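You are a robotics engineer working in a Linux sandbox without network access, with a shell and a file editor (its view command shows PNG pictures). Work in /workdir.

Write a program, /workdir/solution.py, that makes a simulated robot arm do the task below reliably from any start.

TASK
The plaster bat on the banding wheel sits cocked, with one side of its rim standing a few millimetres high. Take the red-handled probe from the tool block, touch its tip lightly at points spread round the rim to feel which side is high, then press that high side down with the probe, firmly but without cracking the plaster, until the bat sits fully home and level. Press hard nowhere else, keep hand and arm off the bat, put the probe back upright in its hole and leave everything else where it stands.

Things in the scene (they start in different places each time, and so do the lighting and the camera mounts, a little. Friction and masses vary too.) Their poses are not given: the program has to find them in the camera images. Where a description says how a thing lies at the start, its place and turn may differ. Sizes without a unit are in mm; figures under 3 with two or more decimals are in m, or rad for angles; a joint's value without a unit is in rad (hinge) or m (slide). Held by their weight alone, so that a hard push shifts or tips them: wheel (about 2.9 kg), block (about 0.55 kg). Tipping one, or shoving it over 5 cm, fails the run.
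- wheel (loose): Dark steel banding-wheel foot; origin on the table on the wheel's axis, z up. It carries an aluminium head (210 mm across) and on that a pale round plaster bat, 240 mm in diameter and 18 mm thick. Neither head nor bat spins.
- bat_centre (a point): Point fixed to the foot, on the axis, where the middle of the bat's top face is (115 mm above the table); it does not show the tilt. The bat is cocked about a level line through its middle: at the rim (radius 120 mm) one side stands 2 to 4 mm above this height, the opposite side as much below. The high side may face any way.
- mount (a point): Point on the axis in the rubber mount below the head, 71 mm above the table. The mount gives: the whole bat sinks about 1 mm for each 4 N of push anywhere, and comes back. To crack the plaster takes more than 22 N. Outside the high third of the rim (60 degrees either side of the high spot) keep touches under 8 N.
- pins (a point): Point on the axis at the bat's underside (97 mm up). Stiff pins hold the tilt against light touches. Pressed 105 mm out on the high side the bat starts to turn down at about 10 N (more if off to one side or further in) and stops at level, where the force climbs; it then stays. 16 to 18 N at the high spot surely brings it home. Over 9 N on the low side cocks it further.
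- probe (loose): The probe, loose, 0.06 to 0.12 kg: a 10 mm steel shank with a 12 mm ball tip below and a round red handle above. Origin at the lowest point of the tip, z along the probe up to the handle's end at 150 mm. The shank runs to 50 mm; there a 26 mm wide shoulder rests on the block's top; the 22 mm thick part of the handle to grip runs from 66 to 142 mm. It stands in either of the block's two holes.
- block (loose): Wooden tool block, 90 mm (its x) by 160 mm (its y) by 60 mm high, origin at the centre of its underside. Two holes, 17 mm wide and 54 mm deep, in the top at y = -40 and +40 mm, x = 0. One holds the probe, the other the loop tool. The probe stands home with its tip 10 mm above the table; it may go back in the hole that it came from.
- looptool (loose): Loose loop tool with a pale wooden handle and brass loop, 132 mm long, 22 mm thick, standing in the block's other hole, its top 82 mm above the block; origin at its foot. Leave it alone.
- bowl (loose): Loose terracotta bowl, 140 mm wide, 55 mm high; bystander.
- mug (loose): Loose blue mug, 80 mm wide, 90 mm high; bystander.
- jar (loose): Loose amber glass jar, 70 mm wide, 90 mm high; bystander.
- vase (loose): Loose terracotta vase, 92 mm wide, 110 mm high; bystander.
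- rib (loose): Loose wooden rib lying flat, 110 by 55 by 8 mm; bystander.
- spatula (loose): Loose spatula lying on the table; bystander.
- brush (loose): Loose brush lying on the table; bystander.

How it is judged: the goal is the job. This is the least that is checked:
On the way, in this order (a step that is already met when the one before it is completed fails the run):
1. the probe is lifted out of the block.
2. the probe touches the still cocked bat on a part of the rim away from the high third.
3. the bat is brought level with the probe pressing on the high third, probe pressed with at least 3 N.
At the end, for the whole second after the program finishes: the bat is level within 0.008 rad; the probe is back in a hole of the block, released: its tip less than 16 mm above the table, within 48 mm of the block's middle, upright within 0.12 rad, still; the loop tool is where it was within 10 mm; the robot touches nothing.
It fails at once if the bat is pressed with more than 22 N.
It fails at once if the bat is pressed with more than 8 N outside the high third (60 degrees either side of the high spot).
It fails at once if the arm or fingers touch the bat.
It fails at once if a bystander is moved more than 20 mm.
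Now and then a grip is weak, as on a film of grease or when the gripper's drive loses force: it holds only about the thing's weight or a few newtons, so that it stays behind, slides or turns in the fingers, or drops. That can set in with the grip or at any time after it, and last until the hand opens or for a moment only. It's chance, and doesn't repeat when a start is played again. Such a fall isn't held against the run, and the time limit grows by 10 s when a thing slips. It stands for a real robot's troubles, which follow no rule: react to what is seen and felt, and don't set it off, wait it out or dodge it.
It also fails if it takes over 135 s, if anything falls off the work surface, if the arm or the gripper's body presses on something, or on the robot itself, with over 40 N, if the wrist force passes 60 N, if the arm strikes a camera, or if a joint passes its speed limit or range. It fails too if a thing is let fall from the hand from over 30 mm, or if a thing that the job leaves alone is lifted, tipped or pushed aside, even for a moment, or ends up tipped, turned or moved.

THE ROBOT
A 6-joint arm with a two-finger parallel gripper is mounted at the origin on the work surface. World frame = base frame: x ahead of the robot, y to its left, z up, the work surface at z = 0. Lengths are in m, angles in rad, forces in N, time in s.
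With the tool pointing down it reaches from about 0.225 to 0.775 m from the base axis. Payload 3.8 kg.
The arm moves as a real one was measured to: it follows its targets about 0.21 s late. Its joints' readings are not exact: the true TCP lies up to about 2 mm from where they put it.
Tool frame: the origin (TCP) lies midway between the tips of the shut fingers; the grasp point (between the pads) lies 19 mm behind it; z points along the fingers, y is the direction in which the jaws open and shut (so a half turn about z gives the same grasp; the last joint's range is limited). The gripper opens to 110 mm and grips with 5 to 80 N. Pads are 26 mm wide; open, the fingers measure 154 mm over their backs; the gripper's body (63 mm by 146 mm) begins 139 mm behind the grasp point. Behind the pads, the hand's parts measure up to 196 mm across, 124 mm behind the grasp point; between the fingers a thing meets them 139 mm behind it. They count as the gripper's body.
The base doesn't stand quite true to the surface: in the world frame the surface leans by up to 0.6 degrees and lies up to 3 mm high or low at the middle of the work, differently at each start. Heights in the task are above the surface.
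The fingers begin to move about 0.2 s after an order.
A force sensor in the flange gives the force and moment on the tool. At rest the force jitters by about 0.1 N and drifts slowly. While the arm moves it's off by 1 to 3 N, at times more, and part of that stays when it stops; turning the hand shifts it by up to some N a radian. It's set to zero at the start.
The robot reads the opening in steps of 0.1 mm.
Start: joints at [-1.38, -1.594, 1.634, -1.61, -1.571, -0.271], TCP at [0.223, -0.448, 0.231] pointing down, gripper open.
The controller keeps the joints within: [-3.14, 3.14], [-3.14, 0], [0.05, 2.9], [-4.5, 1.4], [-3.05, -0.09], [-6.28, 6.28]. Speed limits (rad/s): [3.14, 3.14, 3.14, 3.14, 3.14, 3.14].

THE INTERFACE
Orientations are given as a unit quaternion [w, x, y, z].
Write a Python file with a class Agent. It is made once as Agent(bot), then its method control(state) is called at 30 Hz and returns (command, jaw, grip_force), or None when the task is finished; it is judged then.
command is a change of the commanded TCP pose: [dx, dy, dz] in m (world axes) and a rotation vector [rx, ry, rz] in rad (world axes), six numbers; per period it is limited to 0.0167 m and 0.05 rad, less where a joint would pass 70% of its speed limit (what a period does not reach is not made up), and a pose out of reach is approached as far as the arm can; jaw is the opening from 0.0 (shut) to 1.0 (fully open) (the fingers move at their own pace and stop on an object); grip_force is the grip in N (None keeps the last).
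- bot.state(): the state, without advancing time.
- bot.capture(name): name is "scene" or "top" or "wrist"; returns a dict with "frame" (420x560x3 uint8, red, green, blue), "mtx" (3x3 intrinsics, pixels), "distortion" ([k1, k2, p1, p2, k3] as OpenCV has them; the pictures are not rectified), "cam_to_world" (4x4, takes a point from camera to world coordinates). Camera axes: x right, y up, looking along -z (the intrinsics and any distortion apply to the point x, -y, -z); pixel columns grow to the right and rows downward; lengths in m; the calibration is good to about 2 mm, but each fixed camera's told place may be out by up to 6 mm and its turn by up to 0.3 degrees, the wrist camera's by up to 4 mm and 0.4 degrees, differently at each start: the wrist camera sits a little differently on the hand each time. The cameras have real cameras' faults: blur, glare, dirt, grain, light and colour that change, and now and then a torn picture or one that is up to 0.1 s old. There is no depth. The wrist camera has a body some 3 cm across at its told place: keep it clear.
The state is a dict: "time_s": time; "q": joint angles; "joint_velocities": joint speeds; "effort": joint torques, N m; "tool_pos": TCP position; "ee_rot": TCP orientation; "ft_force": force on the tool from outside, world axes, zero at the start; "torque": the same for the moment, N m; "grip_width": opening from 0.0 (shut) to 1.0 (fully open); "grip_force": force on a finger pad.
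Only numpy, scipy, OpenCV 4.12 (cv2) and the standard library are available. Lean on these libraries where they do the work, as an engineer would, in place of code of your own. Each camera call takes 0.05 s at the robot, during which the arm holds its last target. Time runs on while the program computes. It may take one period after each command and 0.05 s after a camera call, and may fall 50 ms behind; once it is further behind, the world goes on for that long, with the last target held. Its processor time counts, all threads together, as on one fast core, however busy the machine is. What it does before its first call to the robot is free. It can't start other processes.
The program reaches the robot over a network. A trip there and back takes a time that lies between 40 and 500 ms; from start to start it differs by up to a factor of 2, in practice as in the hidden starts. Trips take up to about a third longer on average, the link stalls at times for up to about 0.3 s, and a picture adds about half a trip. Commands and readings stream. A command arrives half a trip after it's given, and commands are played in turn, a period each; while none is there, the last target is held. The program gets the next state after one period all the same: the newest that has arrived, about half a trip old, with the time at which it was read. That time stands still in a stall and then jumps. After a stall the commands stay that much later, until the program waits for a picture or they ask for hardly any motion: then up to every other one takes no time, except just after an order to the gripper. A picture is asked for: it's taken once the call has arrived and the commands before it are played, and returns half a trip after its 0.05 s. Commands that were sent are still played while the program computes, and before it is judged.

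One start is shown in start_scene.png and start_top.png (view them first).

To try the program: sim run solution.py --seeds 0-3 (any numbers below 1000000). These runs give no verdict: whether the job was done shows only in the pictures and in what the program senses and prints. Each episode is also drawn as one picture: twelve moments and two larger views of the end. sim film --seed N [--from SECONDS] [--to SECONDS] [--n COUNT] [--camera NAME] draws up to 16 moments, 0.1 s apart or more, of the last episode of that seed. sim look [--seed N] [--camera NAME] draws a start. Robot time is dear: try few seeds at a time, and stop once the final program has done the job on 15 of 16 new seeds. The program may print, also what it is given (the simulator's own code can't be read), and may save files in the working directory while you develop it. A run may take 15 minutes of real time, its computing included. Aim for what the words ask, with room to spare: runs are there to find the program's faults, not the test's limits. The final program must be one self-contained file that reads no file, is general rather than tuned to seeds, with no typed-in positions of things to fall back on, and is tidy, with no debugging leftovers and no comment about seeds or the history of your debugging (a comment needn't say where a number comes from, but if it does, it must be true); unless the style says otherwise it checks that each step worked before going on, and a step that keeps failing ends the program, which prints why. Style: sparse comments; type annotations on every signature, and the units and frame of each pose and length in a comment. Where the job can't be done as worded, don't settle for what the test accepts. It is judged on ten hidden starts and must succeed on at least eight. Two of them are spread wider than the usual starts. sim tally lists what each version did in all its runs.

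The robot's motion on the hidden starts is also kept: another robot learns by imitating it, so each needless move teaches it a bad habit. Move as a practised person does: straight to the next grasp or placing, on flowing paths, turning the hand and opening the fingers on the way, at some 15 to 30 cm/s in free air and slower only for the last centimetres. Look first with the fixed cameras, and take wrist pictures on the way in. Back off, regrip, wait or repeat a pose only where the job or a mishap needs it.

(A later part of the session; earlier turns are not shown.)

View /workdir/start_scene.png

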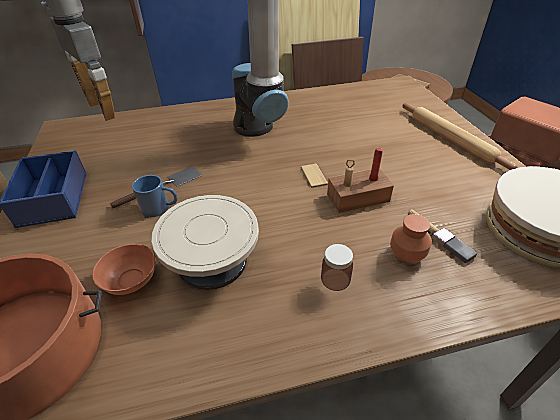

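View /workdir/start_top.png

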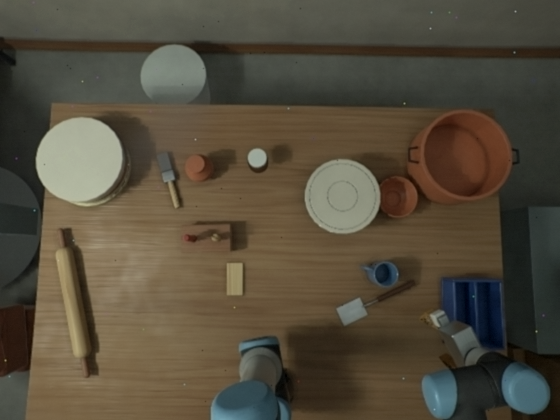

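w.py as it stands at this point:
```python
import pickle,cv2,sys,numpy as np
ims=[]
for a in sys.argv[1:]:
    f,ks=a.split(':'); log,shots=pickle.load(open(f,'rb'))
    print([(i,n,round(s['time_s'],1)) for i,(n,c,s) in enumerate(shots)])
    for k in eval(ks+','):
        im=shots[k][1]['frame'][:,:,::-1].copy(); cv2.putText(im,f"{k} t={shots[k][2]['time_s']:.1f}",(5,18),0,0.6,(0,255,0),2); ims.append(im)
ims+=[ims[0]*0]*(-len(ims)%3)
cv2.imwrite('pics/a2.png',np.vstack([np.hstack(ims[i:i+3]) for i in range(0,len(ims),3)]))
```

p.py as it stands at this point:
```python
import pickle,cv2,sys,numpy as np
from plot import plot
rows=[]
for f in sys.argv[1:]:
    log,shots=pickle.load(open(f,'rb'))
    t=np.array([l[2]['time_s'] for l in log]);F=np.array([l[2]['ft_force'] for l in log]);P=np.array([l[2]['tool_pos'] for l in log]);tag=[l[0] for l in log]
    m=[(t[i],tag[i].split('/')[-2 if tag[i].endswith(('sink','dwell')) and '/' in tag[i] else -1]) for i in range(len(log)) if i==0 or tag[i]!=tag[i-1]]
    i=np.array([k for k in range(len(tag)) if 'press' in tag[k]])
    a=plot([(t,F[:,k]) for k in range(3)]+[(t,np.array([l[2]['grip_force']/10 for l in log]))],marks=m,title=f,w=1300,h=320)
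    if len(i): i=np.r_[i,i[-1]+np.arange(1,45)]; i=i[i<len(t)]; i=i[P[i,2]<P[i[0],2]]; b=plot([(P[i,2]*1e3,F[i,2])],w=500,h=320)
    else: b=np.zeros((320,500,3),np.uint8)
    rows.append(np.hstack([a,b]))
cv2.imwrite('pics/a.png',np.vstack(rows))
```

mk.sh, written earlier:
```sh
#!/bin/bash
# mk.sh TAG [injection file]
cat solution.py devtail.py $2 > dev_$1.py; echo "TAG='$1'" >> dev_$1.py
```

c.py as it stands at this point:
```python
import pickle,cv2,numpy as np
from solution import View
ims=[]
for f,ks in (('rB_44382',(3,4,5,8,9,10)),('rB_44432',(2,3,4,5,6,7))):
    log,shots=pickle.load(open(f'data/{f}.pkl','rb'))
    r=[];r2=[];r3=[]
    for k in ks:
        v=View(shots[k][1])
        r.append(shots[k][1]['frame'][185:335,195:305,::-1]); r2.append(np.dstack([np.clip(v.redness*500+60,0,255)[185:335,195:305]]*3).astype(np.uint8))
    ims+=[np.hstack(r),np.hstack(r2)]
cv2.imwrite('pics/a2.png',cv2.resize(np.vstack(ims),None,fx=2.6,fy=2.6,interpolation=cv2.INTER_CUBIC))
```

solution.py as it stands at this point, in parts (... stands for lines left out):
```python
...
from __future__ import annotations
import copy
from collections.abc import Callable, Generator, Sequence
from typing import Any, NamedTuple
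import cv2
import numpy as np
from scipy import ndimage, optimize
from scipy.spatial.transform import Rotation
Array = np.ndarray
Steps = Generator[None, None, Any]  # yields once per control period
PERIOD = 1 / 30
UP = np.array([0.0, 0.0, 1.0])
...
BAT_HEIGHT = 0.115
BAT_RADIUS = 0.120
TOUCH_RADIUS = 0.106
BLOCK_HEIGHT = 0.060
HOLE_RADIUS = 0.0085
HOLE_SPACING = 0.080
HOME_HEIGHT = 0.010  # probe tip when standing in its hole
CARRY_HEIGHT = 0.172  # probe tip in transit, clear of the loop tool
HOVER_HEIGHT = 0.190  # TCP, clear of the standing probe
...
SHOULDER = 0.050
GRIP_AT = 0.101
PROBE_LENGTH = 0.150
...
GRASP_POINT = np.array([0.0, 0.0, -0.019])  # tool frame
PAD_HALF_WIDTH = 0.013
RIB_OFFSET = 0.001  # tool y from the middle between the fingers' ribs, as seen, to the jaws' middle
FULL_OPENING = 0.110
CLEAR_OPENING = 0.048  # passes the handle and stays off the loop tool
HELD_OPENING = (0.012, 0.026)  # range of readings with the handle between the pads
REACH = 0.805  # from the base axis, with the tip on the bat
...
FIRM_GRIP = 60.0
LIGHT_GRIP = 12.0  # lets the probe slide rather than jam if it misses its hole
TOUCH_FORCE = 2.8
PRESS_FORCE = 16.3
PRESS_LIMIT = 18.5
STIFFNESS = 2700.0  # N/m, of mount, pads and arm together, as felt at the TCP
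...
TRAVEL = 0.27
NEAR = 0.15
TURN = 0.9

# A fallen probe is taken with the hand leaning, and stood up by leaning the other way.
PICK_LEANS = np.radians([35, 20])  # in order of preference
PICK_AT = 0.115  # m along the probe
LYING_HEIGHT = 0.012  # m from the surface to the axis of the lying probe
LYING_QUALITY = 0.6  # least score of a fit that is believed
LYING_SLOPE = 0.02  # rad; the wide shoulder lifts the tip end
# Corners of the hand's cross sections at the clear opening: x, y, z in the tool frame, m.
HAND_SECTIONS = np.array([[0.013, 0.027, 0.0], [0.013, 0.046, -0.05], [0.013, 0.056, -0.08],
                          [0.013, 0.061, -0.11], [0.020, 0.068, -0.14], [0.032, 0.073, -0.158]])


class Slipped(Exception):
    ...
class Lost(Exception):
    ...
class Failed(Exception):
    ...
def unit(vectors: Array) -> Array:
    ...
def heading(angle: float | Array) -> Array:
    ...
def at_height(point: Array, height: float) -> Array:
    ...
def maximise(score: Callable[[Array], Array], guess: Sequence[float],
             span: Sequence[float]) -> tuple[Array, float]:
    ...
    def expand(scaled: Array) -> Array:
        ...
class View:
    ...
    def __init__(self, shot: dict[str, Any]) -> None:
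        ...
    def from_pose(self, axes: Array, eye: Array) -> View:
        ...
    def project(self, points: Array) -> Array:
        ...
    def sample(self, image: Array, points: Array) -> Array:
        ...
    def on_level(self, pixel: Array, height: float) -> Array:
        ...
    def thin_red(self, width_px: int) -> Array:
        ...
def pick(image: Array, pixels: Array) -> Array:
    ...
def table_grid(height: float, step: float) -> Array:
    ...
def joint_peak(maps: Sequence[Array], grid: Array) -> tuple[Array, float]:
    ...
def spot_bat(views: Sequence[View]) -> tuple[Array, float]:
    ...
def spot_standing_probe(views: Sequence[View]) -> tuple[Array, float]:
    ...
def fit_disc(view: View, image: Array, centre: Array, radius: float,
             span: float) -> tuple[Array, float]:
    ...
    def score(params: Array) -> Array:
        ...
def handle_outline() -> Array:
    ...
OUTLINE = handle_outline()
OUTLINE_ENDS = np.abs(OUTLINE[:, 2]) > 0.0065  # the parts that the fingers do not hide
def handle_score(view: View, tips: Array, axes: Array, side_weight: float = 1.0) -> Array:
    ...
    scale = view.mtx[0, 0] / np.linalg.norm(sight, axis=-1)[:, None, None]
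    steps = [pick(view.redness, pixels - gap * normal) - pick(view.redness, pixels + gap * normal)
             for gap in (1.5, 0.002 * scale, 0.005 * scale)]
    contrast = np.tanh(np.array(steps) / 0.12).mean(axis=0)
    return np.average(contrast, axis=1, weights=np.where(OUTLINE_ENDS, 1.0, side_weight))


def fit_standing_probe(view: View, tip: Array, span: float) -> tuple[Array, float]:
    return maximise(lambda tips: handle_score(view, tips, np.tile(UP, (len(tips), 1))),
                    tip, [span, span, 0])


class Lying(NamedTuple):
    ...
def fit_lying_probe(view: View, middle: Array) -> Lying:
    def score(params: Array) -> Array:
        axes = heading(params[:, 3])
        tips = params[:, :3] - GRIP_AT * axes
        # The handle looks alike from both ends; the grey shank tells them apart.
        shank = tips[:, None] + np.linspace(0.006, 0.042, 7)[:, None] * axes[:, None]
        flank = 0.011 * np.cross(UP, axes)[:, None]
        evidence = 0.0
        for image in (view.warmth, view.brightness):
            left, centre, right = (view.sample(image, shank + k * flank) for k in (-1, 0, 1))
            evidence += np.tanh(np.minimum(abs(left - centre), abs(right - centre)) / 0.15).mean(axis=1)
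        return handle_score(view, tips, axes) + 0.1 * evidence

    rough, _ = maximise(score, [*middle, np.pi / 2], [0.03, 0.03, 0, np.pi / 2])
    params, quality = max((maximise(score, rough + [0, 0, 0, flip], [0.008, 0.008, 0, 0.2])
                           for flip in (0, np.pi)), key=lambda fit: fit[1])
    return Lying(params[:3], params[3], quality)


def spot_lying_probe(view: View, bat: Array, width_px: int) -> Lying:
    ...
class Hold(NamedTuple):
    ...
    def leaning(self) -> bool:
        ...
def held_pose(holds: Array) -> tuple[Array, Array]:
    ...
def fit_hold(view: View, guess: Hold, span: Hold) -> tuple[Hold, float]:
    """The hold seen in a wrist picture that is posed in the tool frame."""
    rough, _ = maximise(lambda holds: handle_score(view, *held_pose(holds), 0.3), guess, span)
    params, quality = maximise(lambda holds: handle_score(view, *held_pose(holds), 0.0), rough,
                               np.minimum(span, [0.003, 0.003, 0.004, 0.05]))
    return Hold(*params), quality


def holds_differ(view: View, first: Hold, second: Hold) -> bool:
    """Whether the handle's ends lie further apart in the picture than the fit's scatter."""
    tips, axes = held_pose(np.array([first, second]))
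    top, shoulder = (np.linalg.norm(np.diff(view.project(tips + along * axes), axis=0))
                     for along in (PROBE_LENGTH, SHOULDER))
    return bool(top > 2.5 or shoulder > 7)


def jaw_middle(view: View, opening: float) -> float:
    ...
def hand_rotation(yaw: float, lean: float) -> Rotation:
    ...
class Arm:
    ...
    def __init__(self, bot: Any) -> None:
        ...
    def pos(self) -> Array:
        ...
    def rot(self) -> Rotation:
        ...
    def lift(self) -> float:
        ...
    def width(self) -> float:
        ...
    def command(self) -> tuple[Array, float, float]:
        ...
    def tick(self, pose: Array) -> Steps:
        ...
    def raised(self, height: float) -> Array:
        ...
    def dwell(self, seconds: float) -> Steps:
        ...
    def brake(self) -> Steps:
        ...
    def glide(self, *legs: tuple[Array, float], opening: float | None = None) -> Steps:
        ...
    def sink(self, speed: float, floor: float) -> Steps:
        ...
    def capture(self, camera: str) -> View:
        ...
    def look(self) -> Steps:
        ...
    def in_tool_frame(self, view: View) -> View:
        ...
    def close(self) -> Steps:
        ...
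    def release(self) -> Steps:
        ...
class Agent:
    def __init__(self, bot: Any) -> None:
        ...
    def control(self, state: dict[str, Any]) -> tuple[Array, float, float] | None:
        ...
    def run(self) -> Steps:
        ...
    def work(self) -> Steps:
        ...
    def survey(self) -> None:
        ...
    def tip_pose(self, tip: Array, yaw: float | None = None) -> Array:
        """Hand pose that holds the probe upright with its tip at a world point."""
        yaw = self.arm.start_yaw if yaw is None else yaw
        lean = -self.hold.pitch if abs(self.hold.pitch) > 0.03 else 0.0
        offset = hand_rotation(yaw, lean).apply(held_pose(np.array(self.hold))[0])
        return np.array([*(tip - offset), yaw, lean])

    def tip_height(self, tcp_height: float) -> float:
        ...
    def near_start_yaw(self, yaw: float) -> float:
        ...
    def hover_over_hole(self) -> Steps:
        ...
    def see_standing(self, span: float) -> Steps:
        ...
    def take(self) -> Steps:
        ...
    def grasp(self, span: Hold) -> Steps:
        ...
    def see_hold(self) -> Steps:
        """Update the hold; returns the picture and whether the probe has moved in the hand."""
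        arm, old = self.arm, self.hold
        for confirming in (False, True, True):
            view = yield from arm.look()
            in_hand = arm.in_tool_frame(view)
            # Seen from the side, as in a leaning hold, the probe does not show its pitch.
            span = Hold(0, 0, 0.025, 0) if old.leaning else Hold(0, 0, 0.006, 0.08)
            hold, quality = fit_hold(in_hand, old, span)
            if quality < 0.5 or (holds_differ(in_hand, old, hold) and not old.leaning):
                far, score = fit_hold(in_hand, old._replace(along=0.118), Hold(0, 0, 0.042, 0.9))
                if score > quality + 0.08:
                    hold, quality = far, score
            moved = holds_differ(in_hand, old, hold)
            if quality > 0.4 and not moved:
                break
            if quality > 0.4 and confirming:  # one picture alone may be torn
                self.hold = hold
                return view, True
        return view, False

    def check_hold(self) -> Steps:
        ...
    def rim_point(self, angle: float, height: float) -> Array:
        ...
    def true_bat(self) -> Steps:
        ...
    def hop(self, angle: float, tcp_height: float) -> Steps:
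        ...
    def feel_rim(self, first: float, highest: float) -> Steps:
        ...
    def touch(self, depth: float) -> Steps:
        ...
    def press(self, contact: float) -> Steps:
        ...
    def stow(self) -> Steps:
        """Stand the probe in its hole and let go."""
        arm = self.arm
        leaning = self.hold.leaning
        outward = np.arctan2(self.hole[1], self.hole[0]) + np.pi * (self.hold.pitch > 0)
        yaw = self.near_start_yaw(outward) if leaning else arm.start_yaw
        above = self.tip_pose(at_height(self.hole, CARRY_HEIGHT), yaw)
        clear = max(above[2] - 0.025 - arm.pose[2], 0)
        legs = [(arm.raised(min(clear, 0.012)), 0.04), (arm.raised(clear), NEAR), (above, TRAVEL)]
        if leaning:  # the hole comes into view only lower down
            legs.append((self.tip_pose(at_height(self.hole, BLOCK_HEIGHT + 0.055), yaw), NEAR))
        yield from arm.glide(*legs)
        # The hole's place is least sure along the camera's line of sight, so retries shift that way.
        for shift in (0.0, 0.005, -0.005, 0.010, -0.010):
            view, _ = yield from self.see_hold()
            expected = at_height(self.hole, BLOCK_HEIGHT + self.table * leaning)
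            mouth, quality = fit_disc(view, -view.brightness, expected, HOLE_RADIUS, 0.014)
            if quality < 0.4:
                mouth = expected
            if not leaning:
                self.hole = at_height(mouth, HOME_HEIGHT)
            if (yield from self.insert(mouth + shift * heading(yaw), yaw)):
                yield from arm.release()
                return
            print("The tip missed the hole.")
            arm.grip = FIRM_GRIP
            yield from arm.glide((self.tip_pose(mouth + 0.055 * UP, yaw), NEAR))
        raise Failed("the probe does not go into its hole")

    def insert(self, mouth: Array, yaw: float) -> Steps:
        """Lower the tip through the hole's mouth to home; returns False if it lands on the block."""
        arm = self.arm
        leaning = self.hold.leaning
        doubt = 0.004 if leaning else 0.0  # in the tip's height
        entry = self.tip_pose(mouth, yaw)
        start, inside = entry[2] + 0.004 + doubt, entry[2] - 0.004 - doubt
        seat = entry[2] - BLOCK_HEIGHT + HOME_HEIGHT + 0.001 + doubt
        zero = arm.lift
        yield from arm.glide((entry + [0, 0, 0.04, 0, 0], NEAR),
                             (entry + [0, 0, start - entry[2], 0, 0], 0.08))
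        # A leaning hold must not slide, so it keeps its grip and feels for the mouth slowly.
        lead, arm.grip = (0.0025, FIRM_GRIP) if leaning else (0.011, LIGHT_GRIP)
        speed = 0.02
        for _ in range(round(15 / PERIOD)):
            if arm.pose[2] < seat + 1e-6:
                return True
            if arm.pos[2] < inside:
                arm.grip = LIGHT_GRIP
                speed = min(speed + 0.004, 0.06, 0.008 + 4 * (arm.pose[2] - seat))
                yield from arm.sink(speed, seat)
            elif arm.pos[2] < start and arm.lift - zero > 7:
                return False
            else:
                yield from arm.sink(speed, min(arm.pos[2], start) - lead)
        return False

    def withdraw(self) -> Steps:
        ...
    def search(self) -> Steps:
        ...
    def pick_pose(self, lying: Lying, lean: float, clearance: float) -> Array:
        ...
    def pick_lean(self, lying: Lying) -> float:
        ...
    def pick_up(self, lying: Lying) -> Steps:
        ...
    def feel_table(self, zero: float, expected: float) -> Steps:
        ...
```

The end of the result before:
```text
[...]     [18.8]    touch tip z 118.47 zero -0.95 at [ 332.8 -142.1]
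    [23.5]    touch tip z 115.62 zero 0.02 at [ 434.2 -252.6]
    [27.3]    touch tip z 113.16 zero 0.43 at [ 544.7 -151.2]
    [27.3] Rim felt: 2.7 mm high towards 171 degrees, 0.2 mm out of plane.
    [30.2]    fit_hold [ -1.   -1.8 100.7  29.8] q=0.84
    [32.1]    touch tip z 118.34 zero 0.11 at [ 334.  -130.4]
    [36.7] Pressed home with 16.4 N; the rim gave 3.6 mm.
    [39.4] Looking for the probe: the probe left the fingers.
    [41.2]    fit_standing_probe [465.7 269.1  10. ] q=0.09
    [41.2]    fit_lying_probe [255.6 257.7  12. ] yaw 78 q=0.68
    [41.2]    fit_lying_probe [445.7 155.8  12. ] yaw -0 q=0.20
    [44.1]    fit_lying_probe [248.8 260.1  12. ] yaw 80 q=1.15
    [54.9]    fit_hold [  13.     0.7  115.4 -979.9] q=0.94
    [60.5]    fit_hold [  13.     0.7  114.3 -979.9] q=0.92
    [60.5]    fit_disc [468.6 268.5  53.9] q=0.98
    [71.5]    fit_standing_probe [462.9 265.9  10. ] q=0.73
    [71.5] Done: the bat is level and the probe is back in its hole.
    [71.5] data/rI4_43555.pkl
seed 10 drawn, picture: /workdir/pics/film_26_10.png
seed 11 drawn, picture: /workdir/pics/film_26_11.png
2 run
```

```bash
cd /workdir; python3 w.py data/rI4_47929.pkl:8,9,10,11,12,13 data/rI1_45271.pkl:5,6,11; python3 p.py data/rI4_47929.pkl data/rI4_43555.pkl; python3 - <<'E'
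import pickle,numpy as np
np.set_printoptions(precision=1,suppress=True)
log,shots=pickle.load(open('/workdir/data/rI4_47929.pkl','rb'))
for l in log[::3]:
    if 66<l[2]['time_s']<69: print(round(l[2]['time_s'],2),l[0],l[1][:3]*1e3,l[2]['tool_pos']*1e3,l[2]['ft_force'])
E
```

View /workdir/pics/a2.png

```text
[(0, 'wrist', 0.5), (1, 'top', 1.1), (2, 'scene', 1.8), (3, 'wrist', 6.2), (4, 'wrist', 8.9), (5, 'wrist', 11.7), (6, 'wrist', 33.2), (7, 'wrist', 42.6), (8, 'wrist', 44.8), (9, 'wrist', 50.2), (10, 'wrist', 59.0), (11, 'wrist', 65.0), (12, 'wrist', 66.0), (13, 'wrist', 70.1), (14, 'wrist', 74.2), (15, 'wrist', 78.3), (16, 'wrist', 82.4)]
[(0, 'wrist', 0.4), (1, 'top', 0.9), (2, 'scene', 1.4), (3, 'wrist', 5.5), (4, 'wrist', 8.1), (5, 'wrist', 12.5), (6, 'scene', 13.3), (7, 'top', 14.2), (8, 'wrist', 17.1), (9, 'scene', 18.1), (10, 'top', 18.8), (11, 'wrist', 23.7), (12, 'wrist', 25.1)]
66.12 stow/insert/glide [554.4 224.7 220. ] [554.3 224.7 220.2] [2.7 2.  1.2]
66.18 stow/insert/glide [554.7 224.1 216.9] [554.3 224.7 220.2] [2.7 2.  1.3]
66.31 stow/insert/glide [555.3 222.9 209.6] [554.3 224.7 220.2] [2.9 2.  1.2]
66.4 stow/insert/glide [555.8 221.6 199.8] [554.3 224.7 220.3] [2.8 1.9 1.1]
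66.5 stow/insert/glide [556.1 221.  190.5] [554.3 224.7 220.3] [2.9 1.9 1.2]
66.58 stow/insert/glide [556.1 220.9 182.4] [554.3 224.7 220.2] [2.8 1.9 1.4]
66.72 stow/insert/glide [556.1 220.9 175.4] [554.4 224.6 219.7] [3.3 2.2 1.5]
66.82 stow/insert/glide [556.1 220.9 170.9] [554.7 224.2 217.4] [2.6 2.  1.4]
66.89 stow/insert/glide [556.1 220.9 169.1] [554.9 223.6 213.8] [3.  1.3 1.3]
66.97 stow/insert/glide [556.1 220.9 168.9] [555.4 222.8 208.2] [2.5 1.9 1. ]
67.12 stow/insert/sink [556.1 220.9 167.5] [556.  221.6 196.4] [2.7 1.3 0.6]
67.22 stow/insert/sink [556.1 220.9 166.4] [556.1 221.2 188.1] [3.3 0.9 1.5]
67.32 stow/insert/sink [556.1 220.9 166.4] [556.2 221.  180.6] [2.5 1.4 0.8]
67.42 stow/insert/sink [556.1 220.9 166.4] [556.1 221.  175. ] [2.7 1.4 1.6]
67.52 stow/insert/sink [556.1 220.9 166.4] [556.1 220.9 171.5] [2.5 1.  0.5]
67.58 stow/insert/sink [556.1 220.9 166.4] [556.1 220.9 170.3] [2.3 1.2 0.8]
67.71 stow/insert/sink [556.1 220.9 166. ] [556.1 220.9 168.5] [2.5 1.4 1.6]
67.83 stow/insert/sink [556.1 220.9 164.6] [556.1 220.9 167.1] [2.6 1.1 2.2]
67.89 stow/insert/sink [556.1 220.9 164.5] [556.1 221.  167. ] [2.2 1.1 3.3]
68.01 stow/insert/sink [556.1 220.9 164.4] [556.2 221.  166.9] [1.6 1.2 4.5]
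68.12 stow/insert/sink [556.1 220.9 164.4] [556.2 221.  166.9] [1.6 1.3 4.7]
68.2 stow/insert/sink [556.1 220.9 164.4] [556.2 221.  166.9] [1.3 1.3 4.7]
68.32 stow/insert/sink [556.1 220.9 164.2] [556.3 221.1 166.7] [0.7 1.  7.5]
68.4 stow/glide [556.1 220.9 164.3] [556.4 221.1 166.5] [0.7 1.2 9.7]
68.51 stow/glide [556.1 220.9 166.3] [556.6 221.1 166.4] [ 0.5  1.  11.6]
68.58 stow/glide [556.1 220.9 172.9] [556.6 221.2 166.3] [ 0.5  1.  12.2]
68.72 stow/glide [556.1 220.9 184.5] [556.7 221.2 166.3] [ 0.3  1.  12.9]
68.82 stow/glide [556.1 220.9 198.2] [556.7 221.2 166.3] [ 0.4  1.1 13.2]
68.92 stow/glide [556.1 220.9 209. ] [556.7 221.2 166.2] [ 0.2  1.3 13.5]
```

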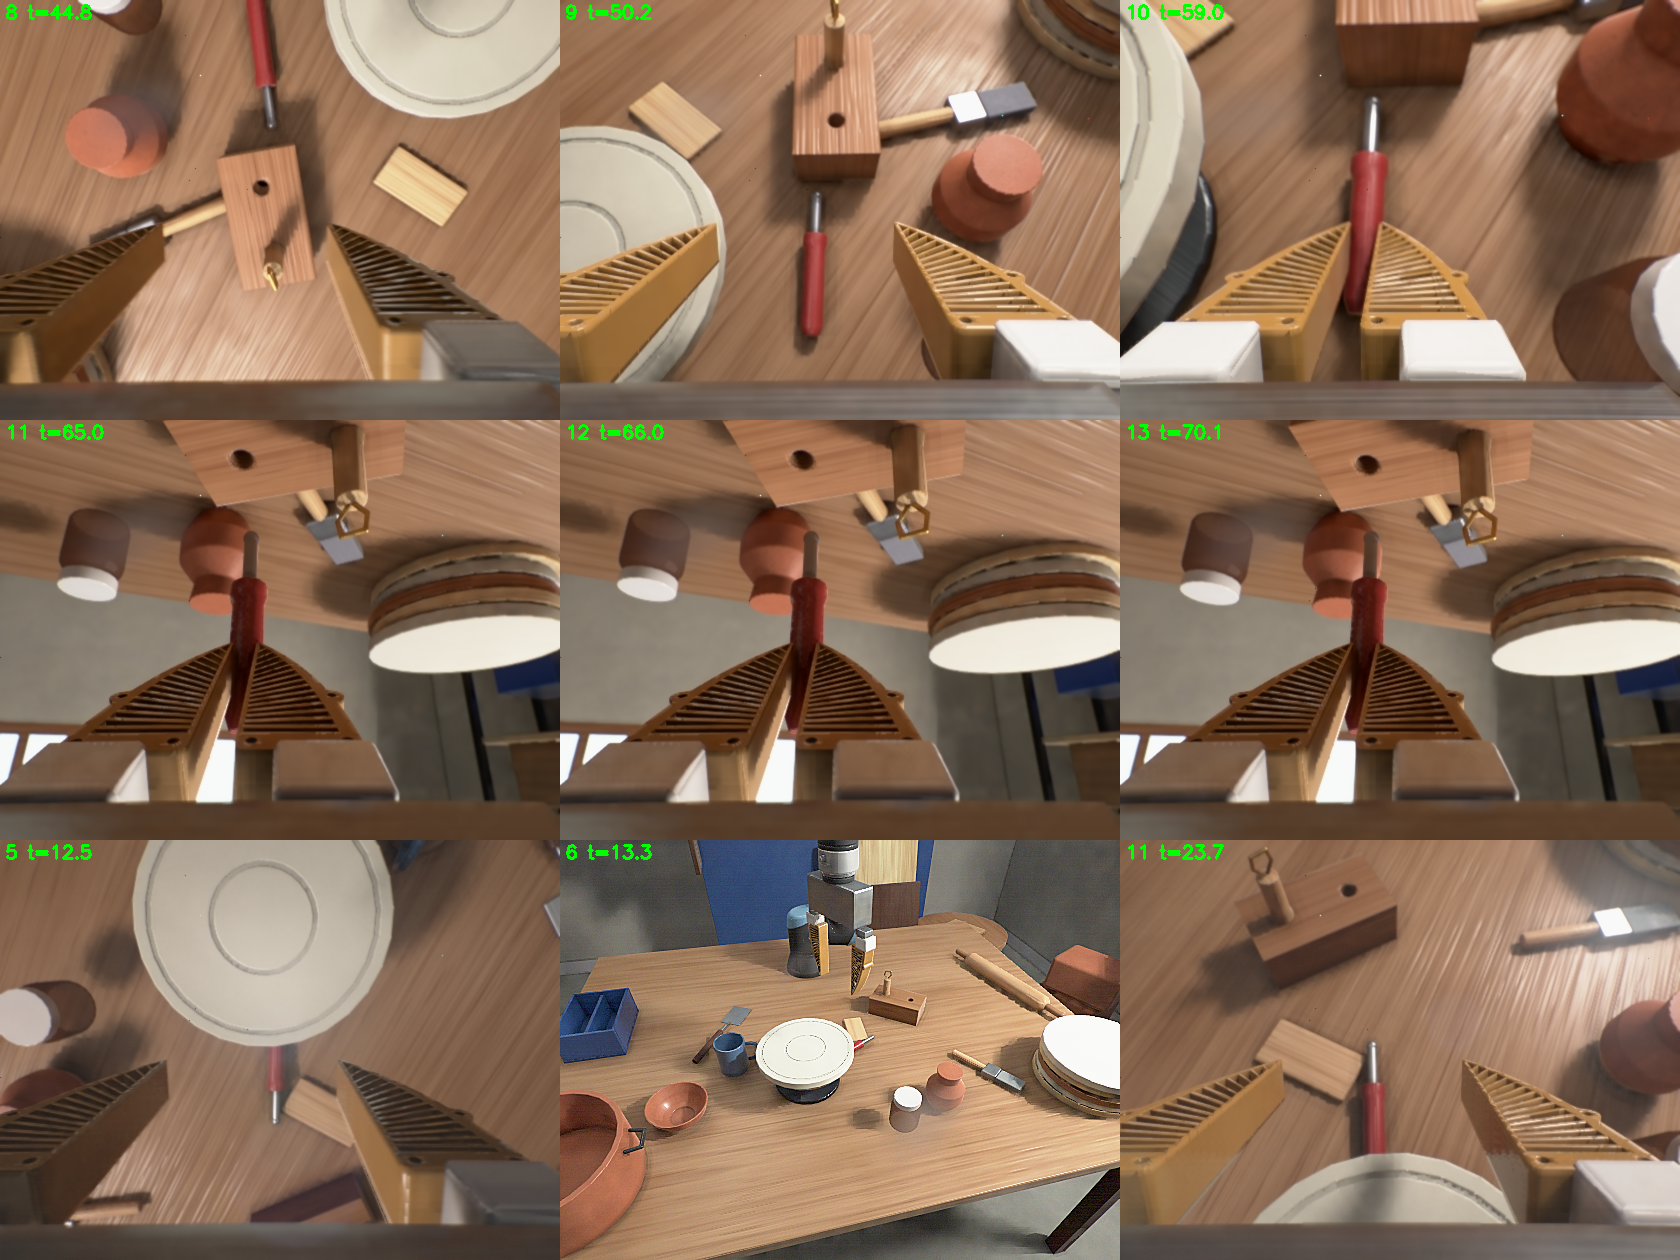

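```bash
cd /workdir; python3 - <<'E'
s=open('solution.py').read()
def rep(a,b):
    global s
    assert s.count(a)==1,(s.count(a),a)
    s=s.replace(a,b)
rep('''def fit_standing_probe(''','''def shank_score(view: View, tips: Array, axes: Array) -> Array:
    """Contrast across the outline of the steel shank and its ball, seen from the side, one per pose."""
    side = unit(np.cross(axes, tips - view.eye))[:, None]
    arc = np.linspace(-np.pi / 2, np.pi / 2, 9)[:, None]
    along = np.linspace(0.016, 0.044, 3).repeat(2)[:, None]
    sign = np.tile([-1, 1], 3)[:, None]
    normals = np.concatenate([np.sin(arc) * side - np.cos(arc) * axes[:, None], sign * side], axis=1)
    centres = tips[:, None] + np.vstack([np.full((9, 1), 0.006), along]) * axes[:, None]
    radii = np.vstack([np.full((9, 1), 0.006), np.full((6, 1), 0.005)])
    inside, outside = (centres + (radii + gap) * normals for gap in (-0.0015, 0.0015))
    steps = [view.sample(image, inside) - view.sample(image, outside)
             for image in (view.warmth, view.brightness)]
    return np.tanh(np.hypot(*steps) / 0.25).mean(axis=1)


def fit_standing_probe(''')
i=s.index("        # The handle looks alike"); j=s.index("    rough, _ = maximise(score, [*middle")
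s=s[:i]+'''        # The handle looks alike from both ends; the shank tells them apart.
        return handle_score(view, tips, axes) + 0.25 * shank_score(view, tips, axes)

'''+s[j:]
rep('''    rough, _ = maximise(lambda holds: handle_score(view, *held_pose(holds), 0.3), guess, span)
    params, quality = maximise(lambda holds: handle_score(view, *held_pose(holds), 0.0), rough,
                               np.minimum(span, [0.003, 0.003, 0.004, 0.05]))
''','''    def score(holds: Array, side_weight: float) -> Array:
        tips, axes = held_pose(holds)
        handle = handle_score(view, tips, axes, side_weight)
        return (handle + shank_score(view, tips, axes)) / 2 if guess.leaning else handle

    rough, _ = maximise(lambda holds: score(holds, 0.3), guess, span)
    params, quality = maximise(lambda holds: score(holds, 0.0), rough,
                               np.minimum(span, [0.003, 0.003, 0.004, 0.05]))
''')
open('solution.py','w').write(s)
E
cat > h2.py <<'E'
import pickle,numpy as np
from solution import *
np.set_printoptions(precision=1,suppress=True,linewidth=200)
AX=np.array([[0.0006,-0.9771,-0.2128],[-1,-0.0007,0.0002],[-0.0003,0.2128,-0.9771]])*[1,-1,-1]; EYE=np.array([-0.0706,-0.0181,-0.2216])
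ims=[]
for f,t0,t1,p,side in (('rI1_47991',26,40,-1.2417,0),('rI3_47006',76,86,-0.98,0.002),('rI4_47929',58,75,-0.98,0.003),('rI4_43555',54,62,-0.98,-0.0018)):
    log,shots=pickle.load(open(f'data/{f}.pkl','rb')); ref=None
    for n,c,st in shots:
        if not t0<st['time_s']<t1: continue
        v=View(c).from_pose(AX,EYE)
        if ref is None: ref,q=fit_hold(v,Hold(0.013,side,PICK_AT,p),Hold(0,0.003,0.01,0)); print(f,'ref',np.array(ref)*1e3,round(q,2))
        h,q=fit_hold(v,ref,Hold(0,0,0.025,0.4)); print('   ',np.array(h)*1e3,round(q,2))
        t,a=held_pose(np.array(h)); im=cv2.resize(c['frame'][:,:,::-1],None,fx=2,fy=2)
        for al in (0,0.05,0.15): cv2.circle(im,tuple(np.rint(v.project(t+al*a)*2).astype(int)),2,(0,255,0),-1)
        ims.append(im[120:680,440:580])
cv2.imwrite('pics/a2.png',np.hstack(ims))
for f,ks in (('rI4_47929',(8,9)),('rI1_45271',(5,6,9,10,11)),('rI4_43555',(7,8)),('rI1_47991',(5,6)),('rI2_42446',(6,7))):
    log,shots=pickle.load(open(f'data/{f}.pkl','rb')); bat=spot_bat([View(shots[k][1]) for k in (1,2)])[0]
    for k in ks:
        l=spot_lying_probe(View(shots[k][1]),bat,{'wrist':41,'scene':15,'top':13}[shots[k][0]]); print(f,shots[k][0],l.middle*1e3,round(np.degrees(l.yaw)),round(l.quality,2))
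E
python3 h2.py
```

View /workdir/pics/a2.png

```text
rI1_47991 ref [   13.      0.1   117.1 -1241.7] 0.78
    [   13.      0.1   117.2 -1240.9] 0.78
    [   13.      0.1   116.9 -1196.6] 0.77
rI3_47006 ref [  13.     1.1  115.8 -980. ] 0.67
    [   13.      1.1   114.6 -1010.9] 0.7
    [   13.      1.1   113.3 -1031.5] 0.62
    [   13.      1.1   109.7 -1068.2] 0.71
    [   13.      1.1   109.6 -1068.8] 0.7
rI4_47929 ref [  13.     1.8  115.8 -980. ] 0.76
    [  13.     1.8  115.8 -980. ] 0.76
    [  13.     1.8  111.7 -903.6] 0.67
    [  13.     1.8  111.7 -903.6] 0.67
    [  13.     1.8  111.7 -903.4] 0.65
    [  13.     1.8  111.7 -903.5] 0.64
rI4_43555 ref [  13.    -0.9  115.6 -980. ] 0.8
    [  13.    -0.9  116.4 -963.6] 0.81
    [   13.     -0.9   113.7 -1010.7] 0.91
rI4_47929 wrist [629.5  72.2  12. ] 305 0.96
rI4_47929 wrist [623.6  65.8  12. ] 304 1.17
rI1_45271 wrist [506.4  32.8  12. ] 296 0.59
rI1_45271 scene [512.4  61.6  12. ] 150 0.5
rI1_45271 scene [452.9  61.9  12. ] 25 0.47
rI1_45271 top [508.1  51.1  12. ] 293 0.58
rI1_45271 wrist [506.8  35.8  12. ] 296 0.73
rI4_43555 wrist [256.1 257.9  12. ] 77 0.64
rI4_43555 wrist [248.9 261.2  12. ] 80 1.13
rI1_47991 wrist [646.7  17.1  12. ] 264 1.08
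rI1_47991 wrist [646.3  12.3  12. ] 264 1.14
rI2_42446 wrist [ 563.2 -159.7   12. ] 96 1.01
rI2_42446 wrist [ 565.4 -160.2   12. ] 96 0.79
```

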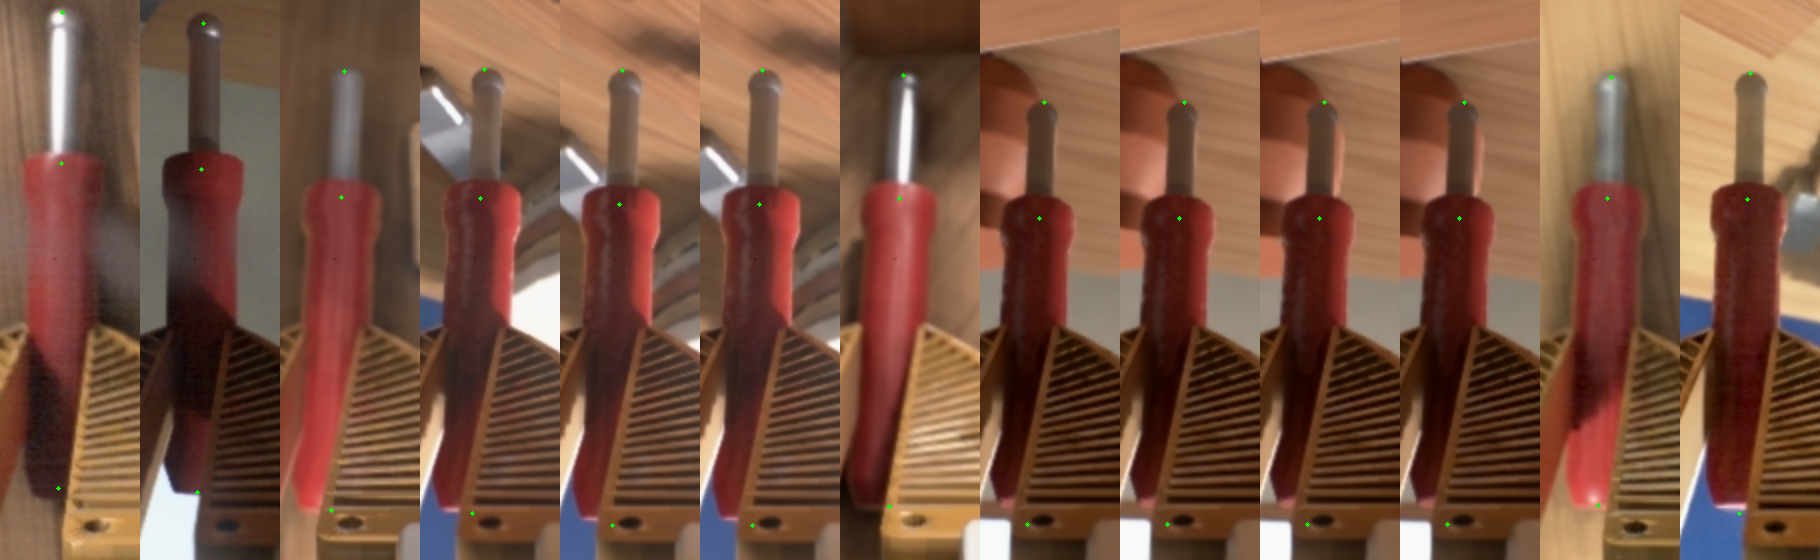

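```bash
cd /workdir; python3 - <<'E'
s=open('solution.py').read()
def rep(a,b):
    global s
    assert s.count(a)==1,(s.count(a),a)
    s=s.replace(a,b)
rep('''            # Seen from the side, as in a leaning hold, the probe does not show its pitch.
            span = Hold(0, 0, 0.025, 0) if old.leaning''','''            # In a leaning hold, slide and pitch look alike; it is the pitch that sags.
            span = Hold(0, 0, 0, 0.35) if old.leaning''')
rep('''    """Whether the handle's ends lie further apart in the picture than the fit's scatter."""
''','''    """Whether two holds lie further apart in the picture than the fit's scatter."""
    if first.leaning:
        return abs(first.pitch - second.pitch) > 0.04
''')
rep("LYING_QUALITY = 0.6 ","LYING_QUALITY = 0.55 ")
rep("if abs(self.hold.pitch) > 0.03 else","if abs(self.hold.pitch) > 0.05 else")
rep("at_height(self.hole, BLOCK_HEIGHT + 0.055), yaw), NEAR))","at_height(self.hole, BLOCK_HEIGHT + 0.045), yaw), NEAR))")
rep("mouth + 0.055 * UP","mouth + 0.05 * UP")
rep("entry + [0, 0, 0.04, 0, 0], NEAR","entry + [0, 0, 0.035, 0, 0], NEAR")
open('solution.py','w').write(s)
E
sed -i 's/Hold(0,0,0.025,0.4)/Hold(0,0,0,0.35)/' h2.py; python3 h2.py | head -19
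cat > i5.py <<'E'
_I={'w':0,'n':0}
def inject(s,st,stack,r):
    # momentary slack in the press
    if _I['w']==0 and 'press' in stack and st['ft_force'][2]>6: _I['w']=1
    if _I['w']==1 and _I['n']<4:
        _I['n']+=1; return r[0],0.0222/0.11,5
    return r
E
./mk.sh I4 i4.py; ./mk.sh I5 i5.py
(sim run dev_I4.py --seeds 10,12 > o1.txt 2>&1 &  sim run dev_I5.py --seeds 13,14 > o2.txt 2>&1 & wait); cat o1.txt o2.txt
```

```text
rI1_47991 ref [   13.      0.1   117.1 -1241.7] 0.78
    [   13.      0.1   117.1 -1240.5] 0.78
    [   13.      0.1   117.1 -1193. ] 0.77
rI3_47006 ref [  13.     1.1  115.8 -980. ] 0.67
    [  13.     1.1  115.8 -994.9] 0.68
    [   13.      1.1   115.8 -1003.3] 0.6
    [  13.     1.1  115.8 -994. ] 0.55
    [  13.     1.1  115.8 -994.3] 0.55
rI4_47929 ref [  13.     1.8  115.8 -980. ] 0.76
    [  13.     1.8  115.8 -980. ] 0.76
    [  13.     1.8  115.8 -866.8] 0.62
    [  13.     1.8  115.8 -866.8] 0.62
    [  13.     1.8  115.8 -865.9] 0.61
    [  13.     1.8  115.8 -866.3] 0.62
rI4_43555 ref [  13.    -0.9  115.6 -980. ] 0.8
    [  13.    -0.9  115.6 -975.4] 0.8
    [  13.    -0.9  115.6 -984.2] 0.88
rI4_47929 wrist [629.5  72.2  12. ] 305 0.96
rI4_47929 wrist [623.6  65.8  12. ] 304 1.17
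seed 10: ran (52.04 s, 1.42 s of it while the program computed)
  peaks (forces smoothed over 0.04 s; joint_speed as a share of its limit): {'wrist_N': 17.06, 'joint_speed': 0.28}
  printed:
    [1.8]    spot_bat [480. -35. 115.] q=0.30
    [1.8]    spot_standing_probe [556. 224.  10.] q=0.18
    [6.0]    fit_standing_probe [553.8 218.5  10. ] q=0.66
    [6.0]    jaw_middle 3.13
    [8.7]    fit_hold [  0.1   2.8 101.    8.2] q=0.72
    [11.6]    fit_hold [  0.1   2.8 100.6   5.6] q=0.71
    [11.6]    fit_disc [480.4 -37.5 115. ] q=0.72
    [15.9]    touch tip z 114.79 zero -0.78 at [508.   62.2]
    [21.9]    touch tip z 112.13 zero -0.24 at [376.5  -9.9]
    [27.3]    touch tip z 112.78 zero -0.78 at [ 448.7 -141.4]
    [31.0]    touch tip z 115.90 zero -0.87 at [580.  -69.2]
    [31.0] Rim felt: 2.1 mm high towards 12 degrees, -0.4 mm out of plane.
    [33.0]    fit_hold [ 0.1  2.8 99.9 16.9] q=0.82
    [35.3]    touch tip z 115.89 zero 0.06 at [582.  -17.7]
    [39.6] Pressed home with 16.3 N; the rim gave 2.7 mm.
    [42.4]    fit_hold [  0.1   2.8 102.5 -51.3] q=0.03
    [42.4]    fit_hold [   0.1    2.8  137.3 -178.9] q=0.16
    [42.6] Looking for the probe: the probe left the fingers.
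    [44.6]    fit_standing_probe [553.  223.3  10. ] q=0.08
    [44.6]    fit_lying_probe [665.8   1.1  12. ] yaw 115 q=0.77
    [44.6]    fit_lying_probe [627.2  67.4  12. ] yaw 305 q=0.98
    [44.6]    fit_lying_probe [775.2  80.7  12. ] yaw 113 q=0.28
    [50.4]    fit_lying_probe [620.9  63.5  12. ] yaw 305 q=1.16
    [50.4] Stopped: the probe lies too near the wheel to be taken without touching the bat.
    [50.4] data/rI4_47929.pkl
seed 12: ran (67.2 s, 0.78 s of it while the program computed)
  peaks (forces smoothed over 0.04 s; joint_speed as a share of its limit): {'wrist_N': 16.27, 'joint_speed': 0.48}
  printed:
    [1.1]    spot_bat [660. -95. 115.] q=0.30
    [1.1]    spot_standing_probe [504. 376.  10.] q=0.27
    [5.5]    fit_standing_probe [501.4 372.9  10. ] q=0.85
    [5.5]    jaw_middle 2.25
    [8.0]    fit_hold [ -0.1   1.1 101.   -3.8] q=0.86
    [11.4]    fit_hold [ -0.1   1.1 100.5   1.2] q=0.80
    [11.4]    fit_disc [655.1 -99.7 115. ] q=0.65
    [15.5]    touch tip z 114.80 zero -0.15 at [619.9   0.6]
    [19.5]    touch tip z 117.20 zero -0.08 at [ 553.5 -133.9]
    [22.3]    touch tip z 121.59 zero -0.32 at [ 687.9 -200.2]
    [25.7]    touch tip z 119.14 zero -0.25 at [754.3 -65.8]
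    [25.7] Rim felt: 3.5 mm high towards -55 degrees, 0.0 mm out of plane.
    [27.9]    fit_hold [ -0.1   1.1 100.3   4.5] q=0.90
    [29.4]    touch tip z 121.89 zero -0.33 at [ 714.1 -187. ]
    [34.4] Pressed home with 16.3 N; the rim gave 3.0 mm.
    [37.3] Looking for the probe: the probe left the fingers.
    [39.0]    fit_standing_probe [492.1 377.5  10. ] q=0.10
    [39.0]    fit_lying_probe [461.5 157.2  12. ] yaw 144 q=0.76
    [39.0]    fit_lying_probe [573.  280.4  12. ] yaw 32 q=0.24
    [41.4]    fit_lying_probe [467.2 161.1  12. ] yaw 149 q=1.15
    [49.6]    fit_hold [  13.     1.7  117.  -979.9] q=0.75
    [55.9]    fit_hold [  13.     1.7  117.  -994.8] q=0.62
    [55.9]    fit_disc [498.4 371.4  58.1] q=0.99
    [65.7]    fit_standing_probe [497.4 372.2  10. ] q=0.84
    [65.7] Done: the bat is level and the probe is back in its hole.
    [65.7] data/rI4_44478.pkl
seed 10 drawn, picture: /workdir/pics/film_28_10.png
seed 12 drawn, picture: /workdir/pics/film_28_12.png
2 run
seed 13: ran (70.66 s, 0.69 s of it while the program computed)
  peaks (forces smoothed over 0.04 s; joint_speed as a share of its limit): {'wrist_N': 16.53, 'joint_speed': 0.22}
  printed:
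    [1.6]    spot_bat [ 630. -105.  115.] q=0.30
    [1.6]    spot_standing_probe [532. 184.  10.] q=0.23
    [5.6]    fit_standing_probe [524.8 179.2  10. ] q=0.78
    [5.6]    jaw_middle -0.62
    [8.3]    fit_hold [  0.5  -1.7 101.    0.6] q=0.85
    [11.2]    fit_hold [ 0.5 -1.7 99.9  5.1] q=0.79
    [11.2]    fit_disc [ 624.5 -113.6  115. ] q=0.67
    [15.5]    touch tip z 114.01 zero -0.68 at [589.5 -13.9]
    [19.4]    touch tip z 117.17 zero -0.43 at [ 526.9 -150.1]
    [25.0]    touch tip z 113.55 zero -0.82 at [ 663.2 -212.7]
    [28.6]    touch tip z 110.75 zero -0.29 at [725.7 -76.5]
    [28.6] Rim felt: 3.2 mm high towards -164 degrees, -0.4 mm out of plane.
    [31.5]    fit_hold [  0.5  -1.7 100.3   8. ] q=0.88
    [33.6]    touch tip z 117.20 zero -0.18 at [ 524.5 -142.9]
    [35.2] Going back for a fresh grip: the probe slid in the fingers under load.
    [38.2]    fit_hold [ 0.5 -1.7 95.9  5.8] q=0.85
    [38.2]    fit_hold [ 0.5 -1.7 95.6  7.9] q=0.85
    [39.1]    fit_hold [ 0.5 -1.7 95.9  5.8] q=0.85
    [39.1]    fit_hold [ 0.5 -1.7 95.8  6.7] q=0.85
    [39.1]    fit_disc [524.9 178.7  60. ] q=0.93
    [44.1]    fit_standing_probe [525.7 179.   10. ] q=0.80
    [46.5] The grip is weak; gripping again.
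    [47.8]    fit_hold [ -0.4  -1.7 101.    1.1] q=0.86
    [50.7]    fit_hold [ -0.4  -1.7 100.6   0.2] q=0.80
    [50.7]    fit_disc [ 624.1 -112.9  115. ] q=0.66
    [55.1]    touch tip z 117.18 zero -0.30 at [ 523.8 -141.5]
    [59.8] Pressed home with 16.4 N; the rim gave 3.6 mm.
    [62.7]    fit_hold [ -0.4  -1.7 100.7   5.7] q=0.87
    [62.7]    fit_disc [525.  178.6  60. ] q=0.93
    [69.1]    fit_standing_probe [525.1 177.9  10. ] q=0.78
    [69.1] Done: the bat is level and the probe is back in its hole.
    [69.1] data/rI5_47546.pkl
seed 14: ran (65.95 s, 0.7 s of it while the program computed)
  peaks (forces smoothed over 0.04 s; joint_speed as a share of its limit): {'wrist_N': 16.19, 'joint_speed': 0.25}
  printed:
    [1.5]    spot_bat [ 650. -155.  115.] q=0.30
    [1.5]    spot_standing_probe [468. 256.  10.] q=0.24
    [5.6]    fit_standing_probe [469.6 248.7  10. ] q=0.72
    [5.6]    jaw_middle 0.00
    [8.2]    fit_hold [ -0.   -0.7 101.    7.9] q=0.80
    [11.5]    fit_hold [ -0.   -0.7 103.8 -28.6] q=0.65
    [11.5]    fit_disc [ 644.2 -159.1  115. ] q=0.63
    [14.5]    touch tip z 119.34 zero -0.81 at [601.9 -62.7]
    [19.2]    touch tip z 115.92 zero -1.16 at [ 548.3 -202.7]
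    [24.0]    touch tip z 115.89 zero -0.53 at [ 688.4 -256.3]
    [27.6]    touch tip z 119.37 zero -1.15 at [ 741.9 -116.2]
    [27.6] Rim felt: 2.4 mm high towards 69 degrees, -0.1 mm out of plane.
    [29.7]    fit_hold [ -0.   -0.7 101.    7.3] q=0.74
    [31.6]    touch tip z 120.23 zero -0.69 at [683.  -60.5]
    [33.4] Going back for a fresh grip: the probe slid in the fingers under load.
    [36.5]    fit_hold [-0.  -0.7 95.8  7. ] q=0.76
    [36.5]    fit_hold [-0.  -0.7 95.8  7.3] q=0.76
    [37.4]    fit_hold [-0.  -0.7 95.9  6.9] q=0.77
    [37.4]    fit_hold [-0.  -0.7 95.9  6.5] q=0.77
    [37.4]    fit_disc [470.6 248.5  60. ] q=0.92
    [42.3]    fit_standing_probe [471.  248.1  10. ] q=0.71
    [44.1]    fit_hold [ -0.1  -0.5 101.    9.3] q=0.80
    [47.4]    fit_hold [ -0.1  -0.5 102.6 -13.5] q=0.65
    [47.4]    fit_disc [ 644.2 -159.2  115. ] q=0.62
    [50.6]    touch tip z 120.08 zero -1.27 at [683.  -60.8]
    [55.4] Pressed home with 16.3 N; the rim gave 2.8 mm.
    [58.5]    fit_hold [ -0.1  -0.5 101.    9.2] q=0.78
    [58.5]    fit_disc [470.6 248.6  60. ] q=0.93
    [64.4]    fit_standing_probe [471.3 247.9  10. ] q=0.72
    [64.4] Done: the bat is level and the probe is back in its hole.
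    [64.4] data/rI5_45884.pkl
seed 13 drawn, picture: /workdir/pics/film_30_13.png
seed 14 drawn, picture: /workdir/pics/film_30_14.png
2 run
```

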